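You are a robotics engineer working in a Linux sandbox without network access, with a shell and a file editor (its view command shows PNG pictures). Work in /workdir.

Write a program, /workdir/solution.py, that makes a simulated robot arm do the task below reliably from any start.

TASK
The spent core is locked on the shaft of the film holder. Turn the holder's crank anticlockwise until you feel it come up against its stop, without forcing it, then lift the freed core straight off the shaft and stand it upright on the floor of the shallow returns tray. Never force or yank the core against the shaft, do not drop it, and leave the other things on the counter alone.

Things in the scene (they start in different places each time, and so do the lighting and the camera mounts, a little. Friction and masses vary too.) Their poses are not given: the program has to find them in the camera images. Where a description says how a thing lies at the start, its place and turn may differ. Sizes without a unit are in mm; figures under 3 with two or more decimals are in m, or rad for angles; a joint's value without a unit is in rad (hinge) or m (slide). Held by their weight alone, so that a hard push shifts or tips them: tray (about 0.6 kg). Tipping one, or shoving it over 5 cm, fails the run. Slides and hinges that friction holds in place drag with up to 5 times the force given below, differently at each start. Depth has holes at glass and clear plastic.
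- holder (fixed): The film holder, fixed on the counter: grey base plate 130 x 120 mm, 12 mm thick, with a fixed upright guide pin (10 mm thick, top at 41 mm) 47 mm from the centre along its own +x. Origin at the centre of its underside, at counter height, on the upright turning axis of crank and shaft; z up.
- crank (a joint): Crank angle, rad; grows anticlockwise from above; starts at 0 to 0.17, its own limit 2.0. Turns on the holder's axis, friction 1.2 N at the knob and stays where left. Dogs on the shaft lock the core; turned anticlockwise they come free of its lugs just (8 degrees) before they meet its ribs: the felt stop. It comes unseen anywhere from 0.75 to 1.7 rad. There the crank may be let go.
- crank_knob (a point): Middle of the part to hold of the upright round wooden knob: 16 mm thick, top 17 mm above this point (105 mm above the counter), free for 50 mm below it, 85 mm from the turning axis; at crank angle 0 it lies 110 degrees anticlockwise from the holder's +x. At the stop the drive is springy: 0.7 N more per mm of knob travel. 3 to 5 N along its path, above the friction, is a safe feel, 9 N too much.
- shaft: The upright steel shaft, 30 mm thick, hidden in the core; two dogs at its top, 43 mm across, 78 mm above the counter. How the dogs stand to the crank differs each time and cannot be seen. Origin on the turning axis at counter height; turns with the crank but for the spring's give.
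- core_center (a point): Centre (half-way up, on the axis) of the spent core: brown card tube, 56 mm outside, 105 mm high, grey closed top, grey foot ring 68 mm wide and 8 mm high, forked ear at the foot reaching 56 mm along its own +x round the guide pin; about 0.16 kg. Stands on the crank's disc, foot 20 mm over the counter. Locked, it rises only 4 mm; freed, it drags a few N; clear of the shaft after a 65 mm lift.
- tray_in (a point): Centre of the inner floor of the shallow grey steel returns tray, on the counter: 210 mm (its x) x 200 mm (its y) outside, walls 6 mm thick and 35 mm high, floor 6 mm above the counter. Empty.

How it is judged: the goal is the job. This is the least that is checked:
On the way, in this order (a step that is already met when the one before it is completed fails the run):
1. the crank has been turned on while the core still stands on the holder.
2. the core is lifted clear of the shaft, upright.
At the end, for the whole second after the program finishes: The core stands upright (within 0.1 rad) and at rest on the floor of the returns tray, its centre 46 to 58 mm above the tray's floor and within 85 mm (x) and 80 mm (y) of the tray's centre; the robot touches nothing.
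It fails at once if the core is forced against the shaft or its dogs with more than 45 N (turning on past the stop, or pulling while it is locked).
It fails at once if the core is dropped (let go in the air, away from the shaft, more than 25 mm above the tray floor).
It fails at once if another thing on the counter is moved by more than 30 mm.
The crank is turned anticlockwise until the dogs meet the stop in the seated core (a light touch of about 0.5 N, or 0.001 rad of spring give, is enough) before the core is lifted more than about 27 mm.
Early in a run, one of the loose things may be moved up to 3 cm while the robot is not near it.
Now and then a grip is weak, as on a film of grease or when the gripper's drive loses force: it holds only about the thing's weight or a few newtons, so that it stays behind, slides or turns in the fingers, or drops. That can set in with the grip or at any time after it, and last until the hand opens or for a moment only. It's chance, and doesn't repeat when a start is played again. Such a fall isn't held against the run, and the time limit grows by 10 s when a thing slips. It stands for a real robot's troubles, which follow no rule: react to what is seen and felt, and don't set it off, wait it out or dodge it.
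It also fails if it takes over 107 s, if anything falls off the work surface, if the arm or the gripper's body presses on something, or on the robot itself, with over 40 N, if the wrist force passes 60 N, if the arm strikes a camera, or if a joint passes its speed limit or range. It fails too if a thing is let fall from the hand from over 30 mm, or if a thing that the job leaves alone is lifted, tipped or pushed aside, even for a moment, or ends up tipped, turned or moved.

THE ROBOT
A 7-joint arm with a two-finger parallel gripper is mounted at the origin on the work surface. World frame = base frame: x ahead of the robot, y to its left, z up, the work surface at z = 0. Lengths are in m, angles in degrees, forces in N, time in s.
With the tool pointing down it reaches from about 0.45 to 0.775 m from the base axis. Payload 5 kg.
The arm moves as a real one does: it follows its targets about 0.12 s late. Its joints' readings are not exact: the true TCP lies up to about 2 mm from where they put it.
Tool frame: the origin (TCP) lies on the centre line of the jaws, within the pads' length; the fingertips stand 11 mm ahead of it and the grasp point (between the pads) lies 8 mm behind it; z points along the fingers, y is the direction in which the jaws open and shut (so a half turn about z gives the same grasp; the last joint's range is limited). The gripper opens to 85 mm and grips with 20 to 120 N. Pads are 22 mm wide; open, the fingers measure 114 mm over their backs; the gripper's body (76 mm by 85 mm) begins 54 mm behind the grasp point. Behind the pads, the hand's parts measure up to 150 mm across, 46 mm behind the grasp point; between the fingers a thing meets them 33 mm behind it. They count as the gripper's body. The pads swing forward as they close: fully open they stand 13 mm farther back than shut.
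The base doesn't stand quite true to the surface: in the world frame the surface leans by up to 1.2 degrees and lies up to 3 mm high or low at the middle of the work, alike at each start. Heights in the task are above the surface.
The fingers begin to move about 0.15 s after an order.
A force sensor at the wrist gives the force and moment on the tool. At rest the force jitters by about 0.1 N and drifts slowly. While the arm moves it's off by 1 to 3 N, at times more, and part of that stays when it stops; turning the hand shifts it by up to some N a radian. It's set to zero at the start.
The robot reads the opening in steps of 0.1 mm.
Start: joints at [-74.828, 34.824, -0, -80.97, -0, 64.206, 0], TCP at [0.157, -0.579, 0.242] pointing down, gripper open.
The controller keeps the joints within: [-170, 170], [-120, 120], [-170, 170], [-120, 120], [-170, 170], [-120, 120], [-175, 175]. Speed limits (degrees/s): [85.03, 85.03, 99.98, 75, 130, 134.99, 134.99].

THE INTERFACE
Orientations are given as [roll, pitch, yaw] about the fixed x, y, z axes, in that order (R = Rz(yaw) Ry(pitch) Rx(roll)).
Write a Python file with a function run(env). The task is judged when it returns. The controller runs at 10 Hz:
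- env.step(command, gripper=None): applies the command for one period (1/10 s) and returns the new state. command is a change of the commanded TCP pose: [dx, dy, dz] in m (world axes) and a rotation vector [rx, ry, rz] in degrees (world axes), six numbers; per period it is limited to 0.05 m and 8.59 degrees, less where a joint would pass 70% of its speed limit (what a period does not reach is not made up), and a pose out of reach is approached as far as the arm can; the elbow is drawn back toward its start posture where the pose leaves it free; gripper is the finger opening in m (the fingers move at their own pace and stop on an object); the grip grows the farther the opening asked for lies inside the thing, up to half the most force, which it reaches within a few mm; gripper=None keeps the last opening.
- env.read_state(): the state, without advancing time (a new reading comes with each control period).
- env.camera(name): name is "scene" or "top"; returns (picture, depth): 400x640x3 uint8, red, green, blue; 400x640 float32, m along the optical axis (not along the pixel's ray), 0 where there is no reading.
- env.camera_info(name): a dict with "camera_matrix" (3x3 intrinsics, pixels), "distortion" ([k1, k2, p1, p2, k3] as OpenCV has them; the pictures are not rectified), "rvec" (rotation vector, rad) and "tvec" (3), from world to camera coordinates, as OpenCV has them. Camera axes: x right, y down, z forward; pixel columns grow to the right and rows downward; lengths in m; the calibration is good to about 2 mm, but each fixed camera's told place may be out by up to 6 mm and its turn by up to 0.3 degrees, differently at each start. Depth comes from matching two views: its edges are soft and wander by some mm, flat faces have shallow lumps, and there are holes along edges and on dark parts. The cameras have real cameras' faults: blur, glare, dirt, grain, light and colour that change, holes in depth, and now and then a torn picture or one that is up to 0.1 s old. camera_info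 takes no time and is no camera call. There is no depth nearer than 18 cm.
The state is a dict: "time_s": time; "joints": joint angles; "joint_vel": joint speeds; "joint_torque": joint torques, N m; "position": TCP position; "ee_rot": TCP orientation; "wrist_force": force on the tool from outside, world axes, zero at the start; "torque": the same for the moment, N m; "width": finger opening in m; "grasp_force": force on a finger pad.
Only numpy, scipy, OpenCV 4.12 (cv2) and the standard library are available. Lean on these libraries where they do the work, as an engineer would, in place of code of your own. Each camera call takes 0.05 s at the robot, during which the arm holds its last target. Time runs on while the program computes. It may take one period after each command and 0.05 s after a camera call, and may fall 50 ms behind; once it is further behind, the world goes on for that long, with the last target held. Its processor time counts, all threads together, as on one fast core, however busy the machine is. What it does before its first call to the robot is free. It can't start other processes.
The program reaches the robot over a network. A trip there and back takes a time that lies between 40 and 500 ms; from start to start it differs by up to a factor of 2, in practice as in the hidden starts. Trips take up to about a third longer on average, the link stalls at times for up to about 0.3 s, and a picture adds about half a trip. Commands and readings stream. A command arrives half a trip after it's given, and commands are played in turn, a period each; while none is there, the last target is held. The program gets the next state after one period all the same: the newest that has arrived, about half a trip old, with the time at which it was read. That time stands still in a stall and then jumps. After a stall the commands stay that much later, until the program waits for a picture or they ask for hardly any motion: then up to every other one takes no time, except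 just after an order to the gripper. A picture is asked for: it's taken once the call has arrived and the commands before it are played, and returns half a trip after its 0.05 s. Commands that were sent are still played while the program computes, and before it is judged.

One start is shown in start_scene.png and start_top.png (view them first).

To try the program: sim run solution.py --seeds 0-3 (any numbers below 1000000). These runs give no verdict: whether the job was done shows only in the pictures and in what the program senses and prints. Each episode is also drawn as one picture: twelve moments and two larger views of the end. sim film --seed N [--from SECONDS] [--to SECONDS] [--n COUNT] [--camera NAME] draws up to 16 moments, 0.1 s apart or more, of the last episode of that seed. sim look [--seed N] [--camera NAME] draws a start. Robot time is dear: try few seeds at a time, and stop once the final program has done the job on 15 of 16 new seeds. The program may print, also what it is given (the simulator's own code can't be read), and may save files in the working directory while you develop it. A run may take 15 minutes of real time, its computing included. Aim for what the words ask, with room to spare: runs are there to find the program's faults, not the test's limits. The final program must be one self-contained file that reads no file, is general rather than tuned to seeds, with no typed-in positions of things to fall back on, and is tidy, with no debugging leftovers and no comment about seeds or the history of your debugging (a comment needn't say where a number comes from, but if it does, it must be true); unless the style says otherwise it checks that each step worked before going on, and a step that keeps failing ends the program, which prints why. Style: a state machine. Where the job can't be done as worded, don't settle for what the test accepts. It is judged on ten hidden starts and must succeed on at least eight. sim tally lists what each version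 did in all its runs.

View /workdir/start_scene.png

View /workdir/start_top.png

```bash
cd /workdir; ls -la; sim --help; sim run --help; sim look --help; sim film --help; python3 -V; nproc
```

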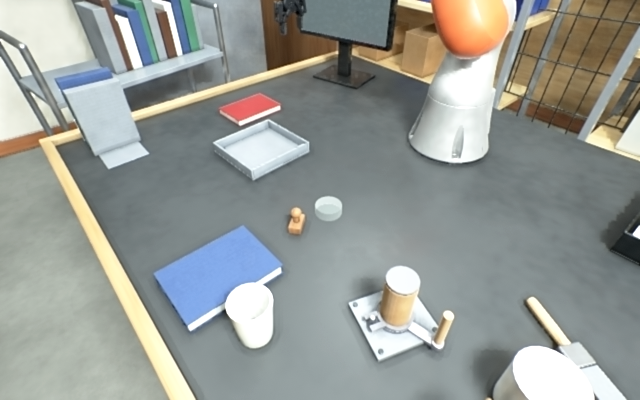

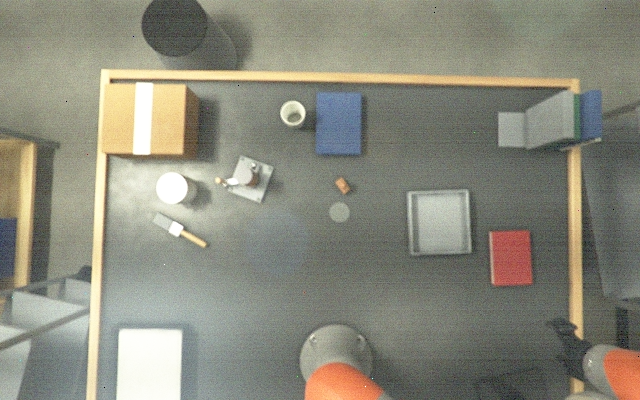

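```text
total 812
drwxr-xr-x  3 agent agent   4096 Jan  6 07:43 .
drwxr-xr-x 23 root  root    4096 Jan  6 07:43 ..
drwxr-xr-x  2 agent agent   4096 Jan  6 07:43 pics
-rw-r--r--  1 agent agent 305810 Jan  1  1970 start_scene.png
-rw-r--r--  1 agent agent 511171 Jan  1  1970 start_top.png
usage: sim [-h] {run,look,film,tally} ...

positional arguments:
  {run,look,film,tally}

options:
  -h, --help            show this help message and exit
usage: sim run [-h] [--seeds SEEDS] [--film] program

positional arguments:
  program

options:
  -h, --help     show this help message and exit
  --seeds SEEDS
  --film
usage: sim look [-h] [--seed SEED] [--camera CAMERA]

options:
  -h, --help       show this help message and exit
  --seed SEED
  --camera CAMERA
usage: sim film [-h] [--seed SEED] [--from START] [--to STOP] [--n N]
                [--camera CAMERA]

options:
  -h, --help       show this help message and exit
  --seed SEED
  --from START
  --to STOP
  --n N
  --camera CAMERA
Python 3.13.15
4
```

```bash
cd /workdir; mkdir -p data; cat > cap.py <<'E'
import numpy as np, pickle, time, os
def run(env):
    d={'state':env.read_state()}
    for c in ('scene','top'):
        d[c+'_info']=env.camera_info(c)
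        d[c]=[env.camera(c) for _ in range(3)]
    print(d['state'], env.step([0]*6)['time_s']); print(d['scene_info'],d['top_info'])
    n=len(os.listdir('data'))
    pickle.dump(d,open('data/c%d_%d.pkl'%(n,os.getpid()),'wb'))
E
time sim run cap.py --seeds 0-5; ls data pics; python3 -c "import matplotlib" ; sim tally
```

```text
seed 0: ran (3.22 s)
  peaks (forces smoothed over 0.04 s; joint_speed as a share of its limit): {'wrist_N': 0.03, 'joint_speed': 0.0}
  printed:
    {'time_s': 0.0, 'joints': array([-7.48284533e+01,  3.48243001e+01,  3.12909071e-04, -8.09703156e+01,
            1.54707810e-06,  6.42052653e+01,  2.98260598e-04]), 'joint_vel': array([-0.09615434, -0.06345811, -0.09694941, -0.02521529,  0.04522066,
            0.12798896,  0.0202181 ]), 'joint_torque': array([-4.50548286e-01, -5.86625695e+01, -7.14599118e-01,  2.36508538e+01,
           -6.64559659e-01,  5.06293959e-02,  4.52967492e-02]), 'position': array([ 0.1570264 , -0.57907789,  0.24232238]), 'ee_rot': array([-1.79999820e+02, -1.19074055e-04, -7.48284954e+01]), 'wrist_force': array([0., 0., 0.]), 'torque': array([-0.00335226, -0.00216837, -0.00504233]), 'grasp_force': 0.0, 'width': 0.08539999999999999} 1.7417
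    {'camera_matrix': array([[366.26666667,   0.        , 319.5       ],
           [  0.        , 366.26666667, 199.5       ],
           [  0.        ,   0.        ,   1.        ]]), 'distortion': array([-0.05,  0.06,  0.  ,  0.  ,  0.  ]), 'rvec': array([ 0.94241757,  2.46026128, -1.10377887]), 'tvec': array([ 0.37290553, -0.21765069,  1.15344298])} {'camera_matrix': array([[360.09444444,   0.        , 323.37777778],
           [  0.        , 359.63888889, 199.73888889],
           [  0.        ,   0.        ,   1.        ]]), 'distortion': array([-0.0562 ,  0.06441,  0.0006 ,  0.00081, -0.02084]), 'rvec': array([ 2.17477151, -2.18962744,  0.11367461]), 'tvec': array([0.03923584, 0.56280359, 1.16870474])}
seed 1: ran (2.73 s)
  peaks (forces smoothed over 0.04 s; joint_speed as a share of its limit): {'wrist_N': 0.03, 'joint_speed': 0.0}
  printed:
    {'time_s': 0.0, 'joints': array([-7.48282583e+01,  3.48244787e+01,  4.09920667e-05, -8.09705097e+01,
            5.66265459e-05,  6.42057810e+01, -8.71317098e-05]), 'joint_vel': array([-0.08024157, -0.02304538,  0.11066358,  0.06892388,  0.05888029,
            0.04538926,  0.05139412]), 'joint_torque': array([-4.43960022e-01, -5.86135465e+01, -6.91032001e-01,  2.37092102e+01,
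           -6.20890643e-01,  6.94576409e-02,  4.45291818e-02]), 'position': array([ 0.15702486, -0.57907362,  0.24231929]), 'ee_rot': array([-1.79999926e+02,  7.69429540e-04, -7.48281622e+01]), 'wrist_force': array([0., 0., 0.]), 'torque': array([ 0.00497583, -0.01138446,  0.00336821]), 'grasp_force': 0.0, 'width': 0.08539999999999999} 1.3167
    {'camera_matrix': array([[366.26666667,   0.        , 319.5       ],
           [  0.        , 366.26666667, 199.5       ],
           [  0.        ,   0.        ,   1.        ]]), 'distortion': array([-0.05,  0.06,  0.  ,  0.  ,  0.  ]), 'rvec': array([ 0.98452479,  2.42215992, -1.10588664]), 'tvec': array([ 0.35137419, -0.23291501,  1.13074095])} {'camera_matrix': array([[360.09444444,   0.        , 323.37777778],
           [  0.        , 359.63888889, 199.73888889],
           [  0.        ,   0.        ,   1.        ]]), 'distortion': array([-0.0562 ,  0.06441,  0.0006 ,  0.00081, -0.02084]), 'rvec': array([ 2.15356083, -2.19641318,  0.11958488]), 'tvec': array([0.06107418, 0.55778688, 1.18554083])}
seed 2: ran (2.93 s)
  peaks (forces smoothed over 0.04 s; joint_speed as a share of its limit): {'wrist_N': 0.03, 'joint_speed': 0.0}
  printed:
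    {'time_s': 0.0, 'joints': array([-7.48279959e+01,  3.48244854e+01,  1.66395345e-04, -8.09703338e+01,
           -1.55507070e-04,  6.42059374e+01,  4.28108252e-05]), 'joint_vel': array([ 0.08049918,  0.02037205,  0.0583857 , -0.10454769,  0.04544694,
           -0.01013517,  0.01775647]), 'joint_torque': array([-4.51432679e-01, -5.86585440e+01, -7.64300667e-01,  2.36503191e+01,
           -6.51129301e-01,  5.39565133e-02, -7.72931536e-03]), 'position': array([ 0.15702793, -0.57907343,  0.24232032]), 'ee_rot': array([ 1.79999955e+02,  7.56630619e-04, -7.48278344e+01]), 'wrist_force': array([0., 0., 0.]), 'torque': array([ 0.00125314,  0.00653774, -0.0035607 ]), 'grasp_force': 0.0, 'width': 0.08539999999999999} 1.4917
    {'camera_matrix': array([[366.26666667,   0.        , 319.5       ],
           [  0.        , 366.26666667, 199.5       ],
           [  0.        ,   0.        ,   1.        ]]), 'distortion': array([-0.05,  0.06,  0.  ,  0.  ,  0.  ]), 'rvec': array([ 0.96561553,  2.44760518, -1.14602662]), 'tvec': array([ 0.39206668, -0.22429202,  1.15715275])} {'camera_matrix': array([[360.09444444,   0.        , 323.37777778],
           [  0.        , 359.63888889, 199.73888889],
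           [  0.        ,   0.        ,   1.        ]]), 'distortion': array([-0.0562 ,  0.06441,  0.0006 ,  0.00081, -0.02084]), 'rvec': array([ 2.20785525, -2.17268657,  0.14476275]), 'tvec': array([0.02705623, 0.56595825, 1.19365353])}
seed 3: ran (2.83 s)
  peaks (forces smoothed over 0.04 s; joint_speed as a share of its limit): {'wrist_N': 0.03, 'joint_speed': 0.0}
  printed:
    {'time_s': 0.0, 'joints': array([-7.48281850e+01,  3.48244503e+01, -2.83495672e-05, -8.09703559e+01,
            3.19049005e-04,  6.42056783e+01,  1.04293582e-04]), 'joint_vel': array([ 0.02369721,  0.04184876, -0.0283022 , -0.07921123, -0.00727367,
           -0.10342174,  0.00356565]), 'joint_torque': array([-4.01661613e-01, -5.86376095e+01, -7.38706328e-01,  2.36055488e+01,
           -6.52403808e-01,  8.24106601e-02,  5.47604798e-02]), 'position': array([ 0.15702657, -0.57907504,  0.24232055]), 'ee_rot': array([-1.79999729e+02,  4.84543229e-04, -7.48284514e+01]), 'wrist_force': array([0., 0., 0.]), 'torque': array([-0.00331163, -0.00460376, -0.00703995]), 'grasp_force': 0.0, 'width': 0.08539999999999999} 1.4
    {'camera_matrix': array([[366.26666667,   0.        , 319.5       ],
           [  0.        , 366.26666667, 199.5       ],
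           [  0.        ,   0.        ,   1.        ]]), 'distortion': array([-0.05,  0.06,  0.  ,  0.  ,  0.  ]), 'rvec': array([ 0.96851149,  2.44573532, -1.12156335]), 'tvec': array([ 0.38596459, -0.22670547,  1.15211077])} {'camera_matrix': array([[360.09444444,   0.        , 323.37777778],
           [  0.        , 359.63888889, 199.73888889],
           [  0.        ,   0.        ,   1.        ]]), 'distortion': array([-0.0562 ,  0.06441,  0.0006 ,  0.00081, -0.02084]), 'rvec': array([ 2.21542492, -2.16387079,  0.07364562]), 'tvec': array([0.04884634, 0.54325976, 1.20866847])}
seed 4: ran (2.87 s)
  peaks (forces smoothed over 0.04 s; joint_speed as a share of its limit): {'wrist_N': 0.03, 'joint_speed': 0.0}
  printed:
    {'time_s': 0.0, 'joints': array([-7.48282124e+01,  3.48244870e+01,  1.11336305e-04, -8.09701996e+01,
            9.72992984e-05,  6.42056650e+01, -3.18824152e-04]), 'joint_vel': array([-0.01879801, -0.06671395, -0.0567852 ,  0.00044889,  0.0344617 ,
           -0.05900869,  0.00328351]), 'joint_torque': array([-4.33839944e-01, -5.86982185e+01, -7.56620903e-01,  2.36593093e+01,
           -6.74704953e-01,  1.18494221e-01, -1.96051173e-02]), 'position': array([ 0.15702697, -0.57907623,  0.24232115]), 'ee_rot': array([-1.79999849e+02,  3.51526013e-04, -7.48278445e+01]), 'wrist_force': array([0., 0., 0.]), 'torque': array([ 0.01307613, -0.00939182,  0.01404227]), 'grasp_force': 0.0, 'width': 0.08539999999999999} 1.4167
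    {'camera_matrix': array([[366.26666667,   0.        , 319.5       ],
           [  0.        , 366.26666667, 199.5       ],
           [  0.        ,   0.        ,   1.        ]]), 'distortion': array([-0.05,  0.06,  0.  ,  0.  ,  0.  ]), 'rvec': array([ 0.99035042,  2.40698474, -1.13748693]), 'tvec': array([ 0.33907213, -0.21625944,  1.17727331])} {'camera_matrix': array([[360.09444444,   0.        , 323.37777778],
           [  0.        , 359.63888889, 199.73888889],
           [  0.        ,   0.        ,   1.        ]]), 'distortion': array([-0.0562 ,  0.06441,  0.0006 ,  0.00081, -0.02084]), 'rvec': array([ 2.17984284, -2.15387953,  0.10792527]), 'tvec': array([0.04873851, 0.56487226, 1.1862141 ])}
seed 5: ran (3.37 s)
  peaks (forces smoothed over 0.04 s; joint_speed as a share of its limit): {'wrist_N': 0.03, 'joint_speed': 0.0}
  printed:
    {'time_s': 0.0, 'joints': array([-7.48281703e+01,  3.48242802e+01,  6.06372797e-05, -8.09706533e+01,
            1.34338862e-04,  6.42054200e+01, -3.77879260e-04]), 'joint_vel': array([-0.04070955, -0.11485103,  0.02626346, -0.02691165,  0.04069233,
           -0.17445637, -0.05980826]), 'joint_torque': array([-4.13392597e-01, -5.87101254e+01, -7.11690598e-01,  2.35829838e+01,
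           -6.83551259e-01,  4.17817447e-02,  6.53022714e-02]), 'position': array([ 0.15702655, -0.57907426,  0.24232047]), 'ee_rot': array([-1.79999844e+02,  3.53468134e-04, -7.48278011e+01]), 'wrist_force': array([0., 0., 0.]), 'torque': array([-0.00110508,  0.00295796,  0.00474164]), 'grasp_force': 0.0, 'width': 0.08539999999999999} 1.9167
    {'camera_matrix': array([[366.26666667,   0.        , 319.5       ],
           [  0.        , 366.26666667, 199.5       ],
           [  0.        ,   0.        ,   1.        ]]), 'distortion': array([-0.05,  0.06,  0.  ,  0.  ,  0.  ]), 'rvec': array([ 0.90118325,  2.46306119, -1.12193907]), 'tvec': array([ 0.40515532, -0.19776448,  1.13875021])} {'camera_matrix': array([[360.09444444,   0.        , 323.37777778],
           [  0.        , 359.63888889, 199.73888889],
           [  0.        ,   0.        ,   1.        ]]), 'distortion': array([-0.0562 ,  0.06441,  0.0006 ,  0.00081, -0.02084]), 'rvec': array([ 2.17537264, -2.208692  ,  0.12614069]), 'tvec': array([0.04681665, 0.5500182 , 1.18495243])}
seed 0 drawn, picture: /workdir/pics/film_6_0.png
seed 1 drawn, picture: /workdir/pics/film_6_1.png
seed 2 drawn, picture: /workdir/pics/film_6_2.png
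seed 3 drawn, picture: /workdir/pics/film_6_3.png
seed 4 drawn, picture: /workdir/pics/film_6_4.png
seed 5 drawn, picture: /workdir/pics/film_6_5.png
6 run
data:
c0_867.pkl
c1_869.pkl
c2_866.pkl
c3_865.pkl
c4_2108.pkl
c5_2105.pkl

pics:
film_6_0.png
film_6_1.png
film_6_2.png
film_6_3.png
film_6_4.png
film_6_5.png
version 1, cap.py: 6 runs, on seeds 0-5; peak wrist force 0 N, highest fall 0 mm, largest shift of a thing to be left alone 0 mm
The program as it stands hasn't run.

real	0m25.167s
user	0m0.016s
sys	0m0.028s
Traceback (most recent call last):
  File "<string>", line 1, in <module>
    import matplotlib
ModuleNotFoundError: No module named 'matplotlib'
```

```bash
cd /workdir; cat > v.py <<'E'
import numpy as np,cv2,pickle,glob
fs=sorted(glob.glob('data/c*.pkl'))
rows=[];rows2=[]
for f in fs:
    d=pickle.load(open(f,'rb'))
    rows.append(np.hstack([d['scene'][0][0],d['top'][0][0]])[...,::-1])
    hs=[]
    for c in ('scene','top'):
        i=d[c+'_info'];R=cv2.Rodrigues(i['rvec'])[0];o=-R.T@i['tvec']
        uv=np.stack(np.meshgrid(np.arange(640.),np.arange(400.)),-1).reshape(-1,1,2)
        n=cv2.undistortPoints(uv,i['camera_matrix'],i['distortion']).reshape(400,640,2)
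        ray=np.dstack([n,np.ones((400,640))])@R
        z=d[c][0][1];P=o+ray*z[...,None]
        h=cv2.applyColorMap(np.clip((P[...,2]+.02)/.16*255,0,255).astype('u1'),cv2.COLORMAP_TURBO);h[z==0]=0
        hs.append(h);print(c,o)
    rows2.append(np.hstack(hs))
cv2.imwrite('a.png',np.vstack(rows[:3]));cv2.imwrite('b.png',np.vstack(rows[3:]));cv2.imwrite('c.png',np.vstack(rows2[:3]))
E
python3 v.py
```

View /workdir/a.png

View /workdir/b.png

View /workdir/c.png

```text
scene [0.96212211 0.49514717 0.59738897]
top [0.46271844 0.0638673  1.24105166]
scene [0.96291254 0.5105716  0.59593772]
top [0.44970001 0.08065265 1.23980425]
scene [0.94345601 0.50458409 0.61003829]
top [0.45605045 0.05281182 1.21383153]
scene [0.94664942 0.48271314 0.57195386]
top [0.43832572 0.06363435 1.23457869]
scene [0.94993435 0.49221159 0.59612595]
top [0.44837272 0.07537034 1.22560406]
scene [0.95969891 0.52022381 0.59670402]
top [0.43934546 0.05057297 1.23813487]
```

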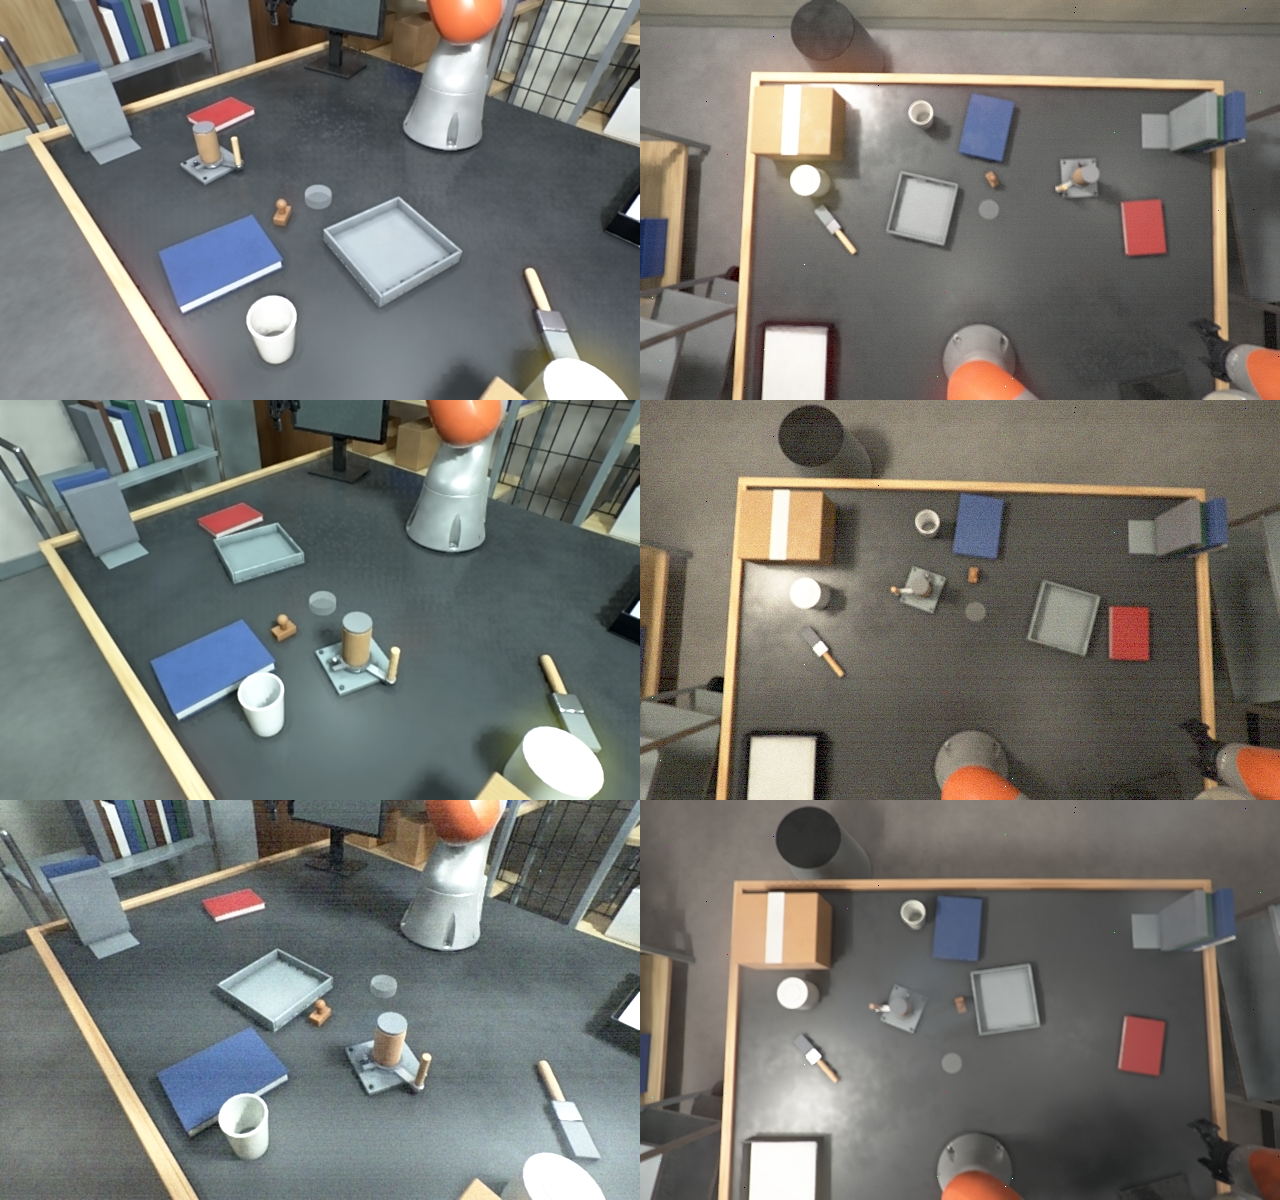

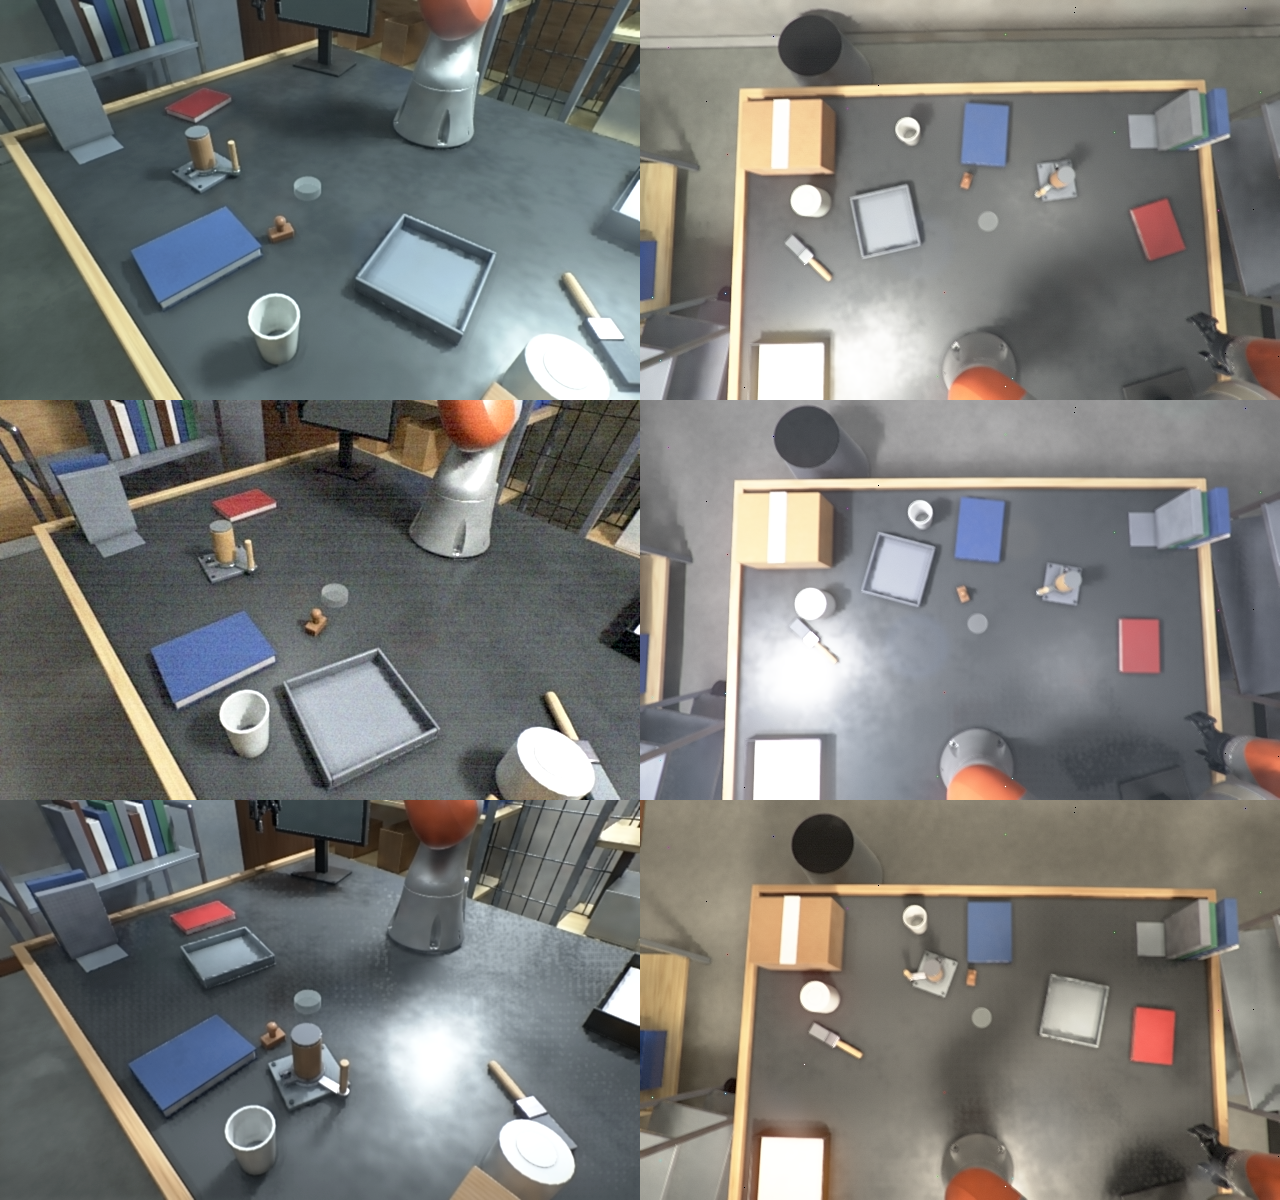

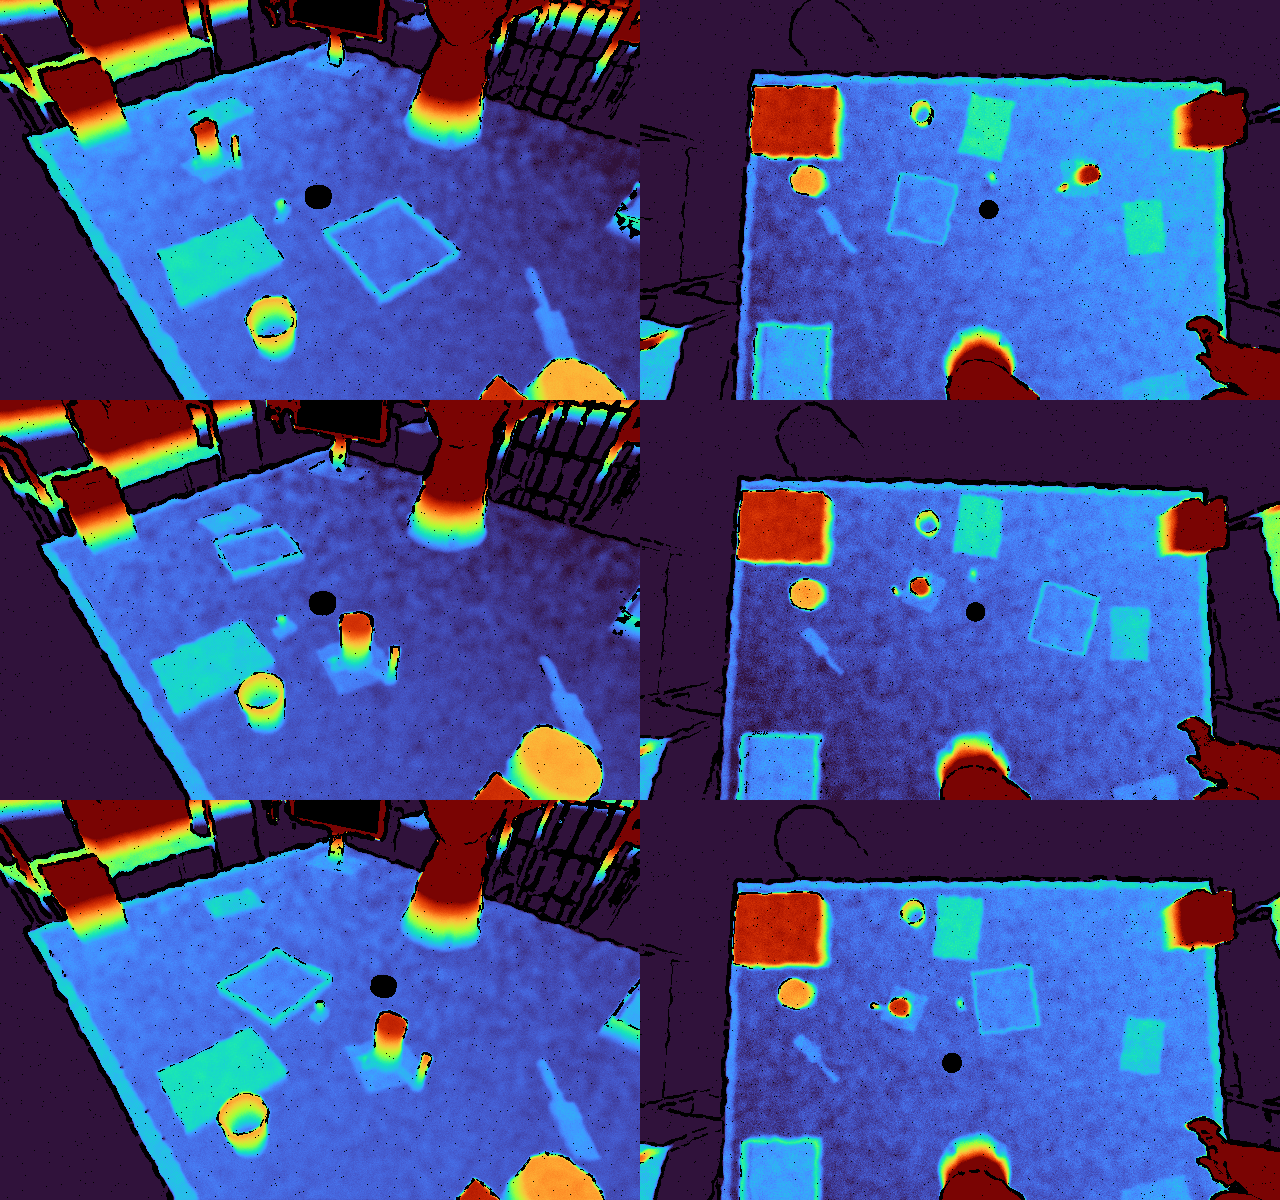

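```bash
cd /workdir; cat > perc.py <<'E'
import numpy as np, cv2
from scipy.optimize import least_squares
class Camera:
    def __init__(s,i):
        s.info=i
        R=cv2.Rodrigues(np.asarray(i['rvec'],float))[0]; s.origin=-R.T@np.asarray(i['tvec'])
        uv=np.stack(np.meshgrid(np.arange(640.),np.arange(400.)),-1).reshape(-1,1,2)
        n=cv2.undistortPoints(uv,i['camera_matrix'],i['distortion']).reshape(400,640,2)
        s.rays=(np.dstack([n,np.ones((400,640))])@R).astype('f4')
    def cloud(s,z):
        return s.origin.astype('f4')+s.rays*z[...,None], z>0
def plane(P,ok):
    p=P[::4,::4][ok[::4,::4]]
    r=np.hypot(p[:,0],p[:,1]); p=p[(r>.3)&(r<.8)&(p[:,0]>.15)&(abs(p[:,2])<.04)]
    A=np.c_[p[:,:2],np.ones(len(p))]; k=np.ones(len(p),bool)
    for t in (.015,.008,.005,.004,.003,.003):
        c=np.linalg.lstsq(A[k],p[k,2],rcond=None)[0]; k=abs(A@c-p[:,2])<t
    return c
E
cat > v2.py <<'E'
from perc import *
import pickle,glob
tiles=[]
for f in sorted(glob.glob('data/c*.pkl')):
    d=pickle.load(open(f,'rb')); row=[]; cen=None
    for c in ('top','scene'):
        cam=Camera(d[c+'_info']); zs=np.array([x[1] for x in d[c]])
        P,ok=cam.cloud(zs[0]); pl=plane(P,ok); h=P[...,2]-P[...,:2]@pl[:2]-pl[2]
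        m=ok&(h>.115)&(h<.135)&(P[...,0]>.35)&(P[...,0]<.75)&(abs(P[...,1])<.45)
        q=np.median(P[m],0); 
        print(f,c,np.degrees(pl[:2]).round(2),round((pl@[.55,0,1])*1e3,1),(q*1e3).round(1),np.median(h[m]).round(4),m.sum(), 'tnoise',np.median(abs(zs[0]-zs[1])[m]))
        if cen is None: cen=q
        im=np.zeros((300,300,3),'u1')
        mm=ok&(h>.045)&(abs(P[...,:2]-cen[:2]).max(-1)<.125)
        col=cv2.applyColorMap(np.clip(h/.14*255,0,255).astype('u1'),cv2.COLORMAP_TURBO)
        for p,k in zip(P[mm],col[mm]):
            cv2.circle(im,(int(150-(p[1]-cen[1])*1200),int(150-(p[0]-cen[0])*1200)),1,k.tolist(),-1)
        cv2.circle(im,(150,150),34,(255,255,255));cv2.circle(im,(150,150),102,(155,155,155))
        u,v=cv2.projectPoints(np.array([[q[0],q[1],.06]],float),cam.info['rvec'],cam.info['tvec'],cam.info['camera_matrix'],cam.info['distortion'])[0].ravel().astype(int)
        w=37 if c=='top' else 60
        row+=[cv2.resize(cv2.getRectSubPix(np.ascontiguousarray(d[c][0][0][...,::-1]),(2*w,2*w),(int(u),int(v))),(300,300),interpolation=cv2.INTER_CUBIC),im]
    tiles.append(np.hstack(row))
cv2.imwrite('a.png',np.vstack(tiles))
E
python3 v2.py
```

View /workdir/a.png

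```text
data/c0_867.pkl top [ 0.73 -0.9 ] 4.6 [ 624.3 -330.5  133.5] 0.1228 178 tnoise 0.0021042824
data/c0_867.pkl scene [ 0.72 -0.8 ] -2.3 [ 627.5 -317.2  125.9] 0.1226 183 tnoise 0.0020837188
data/c1_869.pkl top [ 0.89 -0.66] -1.3 [596.4 177.3 120.9] 0.1235 162 tnoise 0.0025669932
data/c1_869.pkl scene [ 0.66 -0.41] -5.6 [600.4 184.6 118.5] 0.1249 501 tnoise 0.0014477968
data/c2_866.pkl top [ 0.56 -0.63] 0.0 [533.6 233.  121.1] 0.124 193 tnoise 0.0025972128
data/c2_866.pkl scene [ 0.37 -0.5 ] 0.3 [533.3 238.2 123.3] 0.1252 483 tnoise 0.0014660358
data/c3_865.pkl top [ 0.54 -0.37] -4.6 [ 622.1 -267.3  119.8] 0.1221 163 tnoise 0.0025166273
data/c3_865.pkl scene [ 0.64 -0.5 ] -5.3 [ 632.4 -271.8  120.5] 0.1224 251 tnoise 0.0021243691
data/c4_2108.pkl top [ 0.7  -0.65] -4.9 [ 598.9 -299.4  122.9] 0.1239 174 tnoise 0.0021294355
data/c4_2108.pkl scene [ 0.53 -0.81] -1.6 [ 611.5 -294.   126.4] 0.1232 207 tnoise 0.0032388568
data/c5_2105.pkl top [ 0.6  -0.68] -5.2 [654.8 155.7 117.9] 0.1239 195 tnoise 0.0028575659
data/c5_2105.pkl scene [ 0.47 -0.63] -0.5 [661.7 163.6 123.2] 0.1245 512 tnoise 0.0016000867
```

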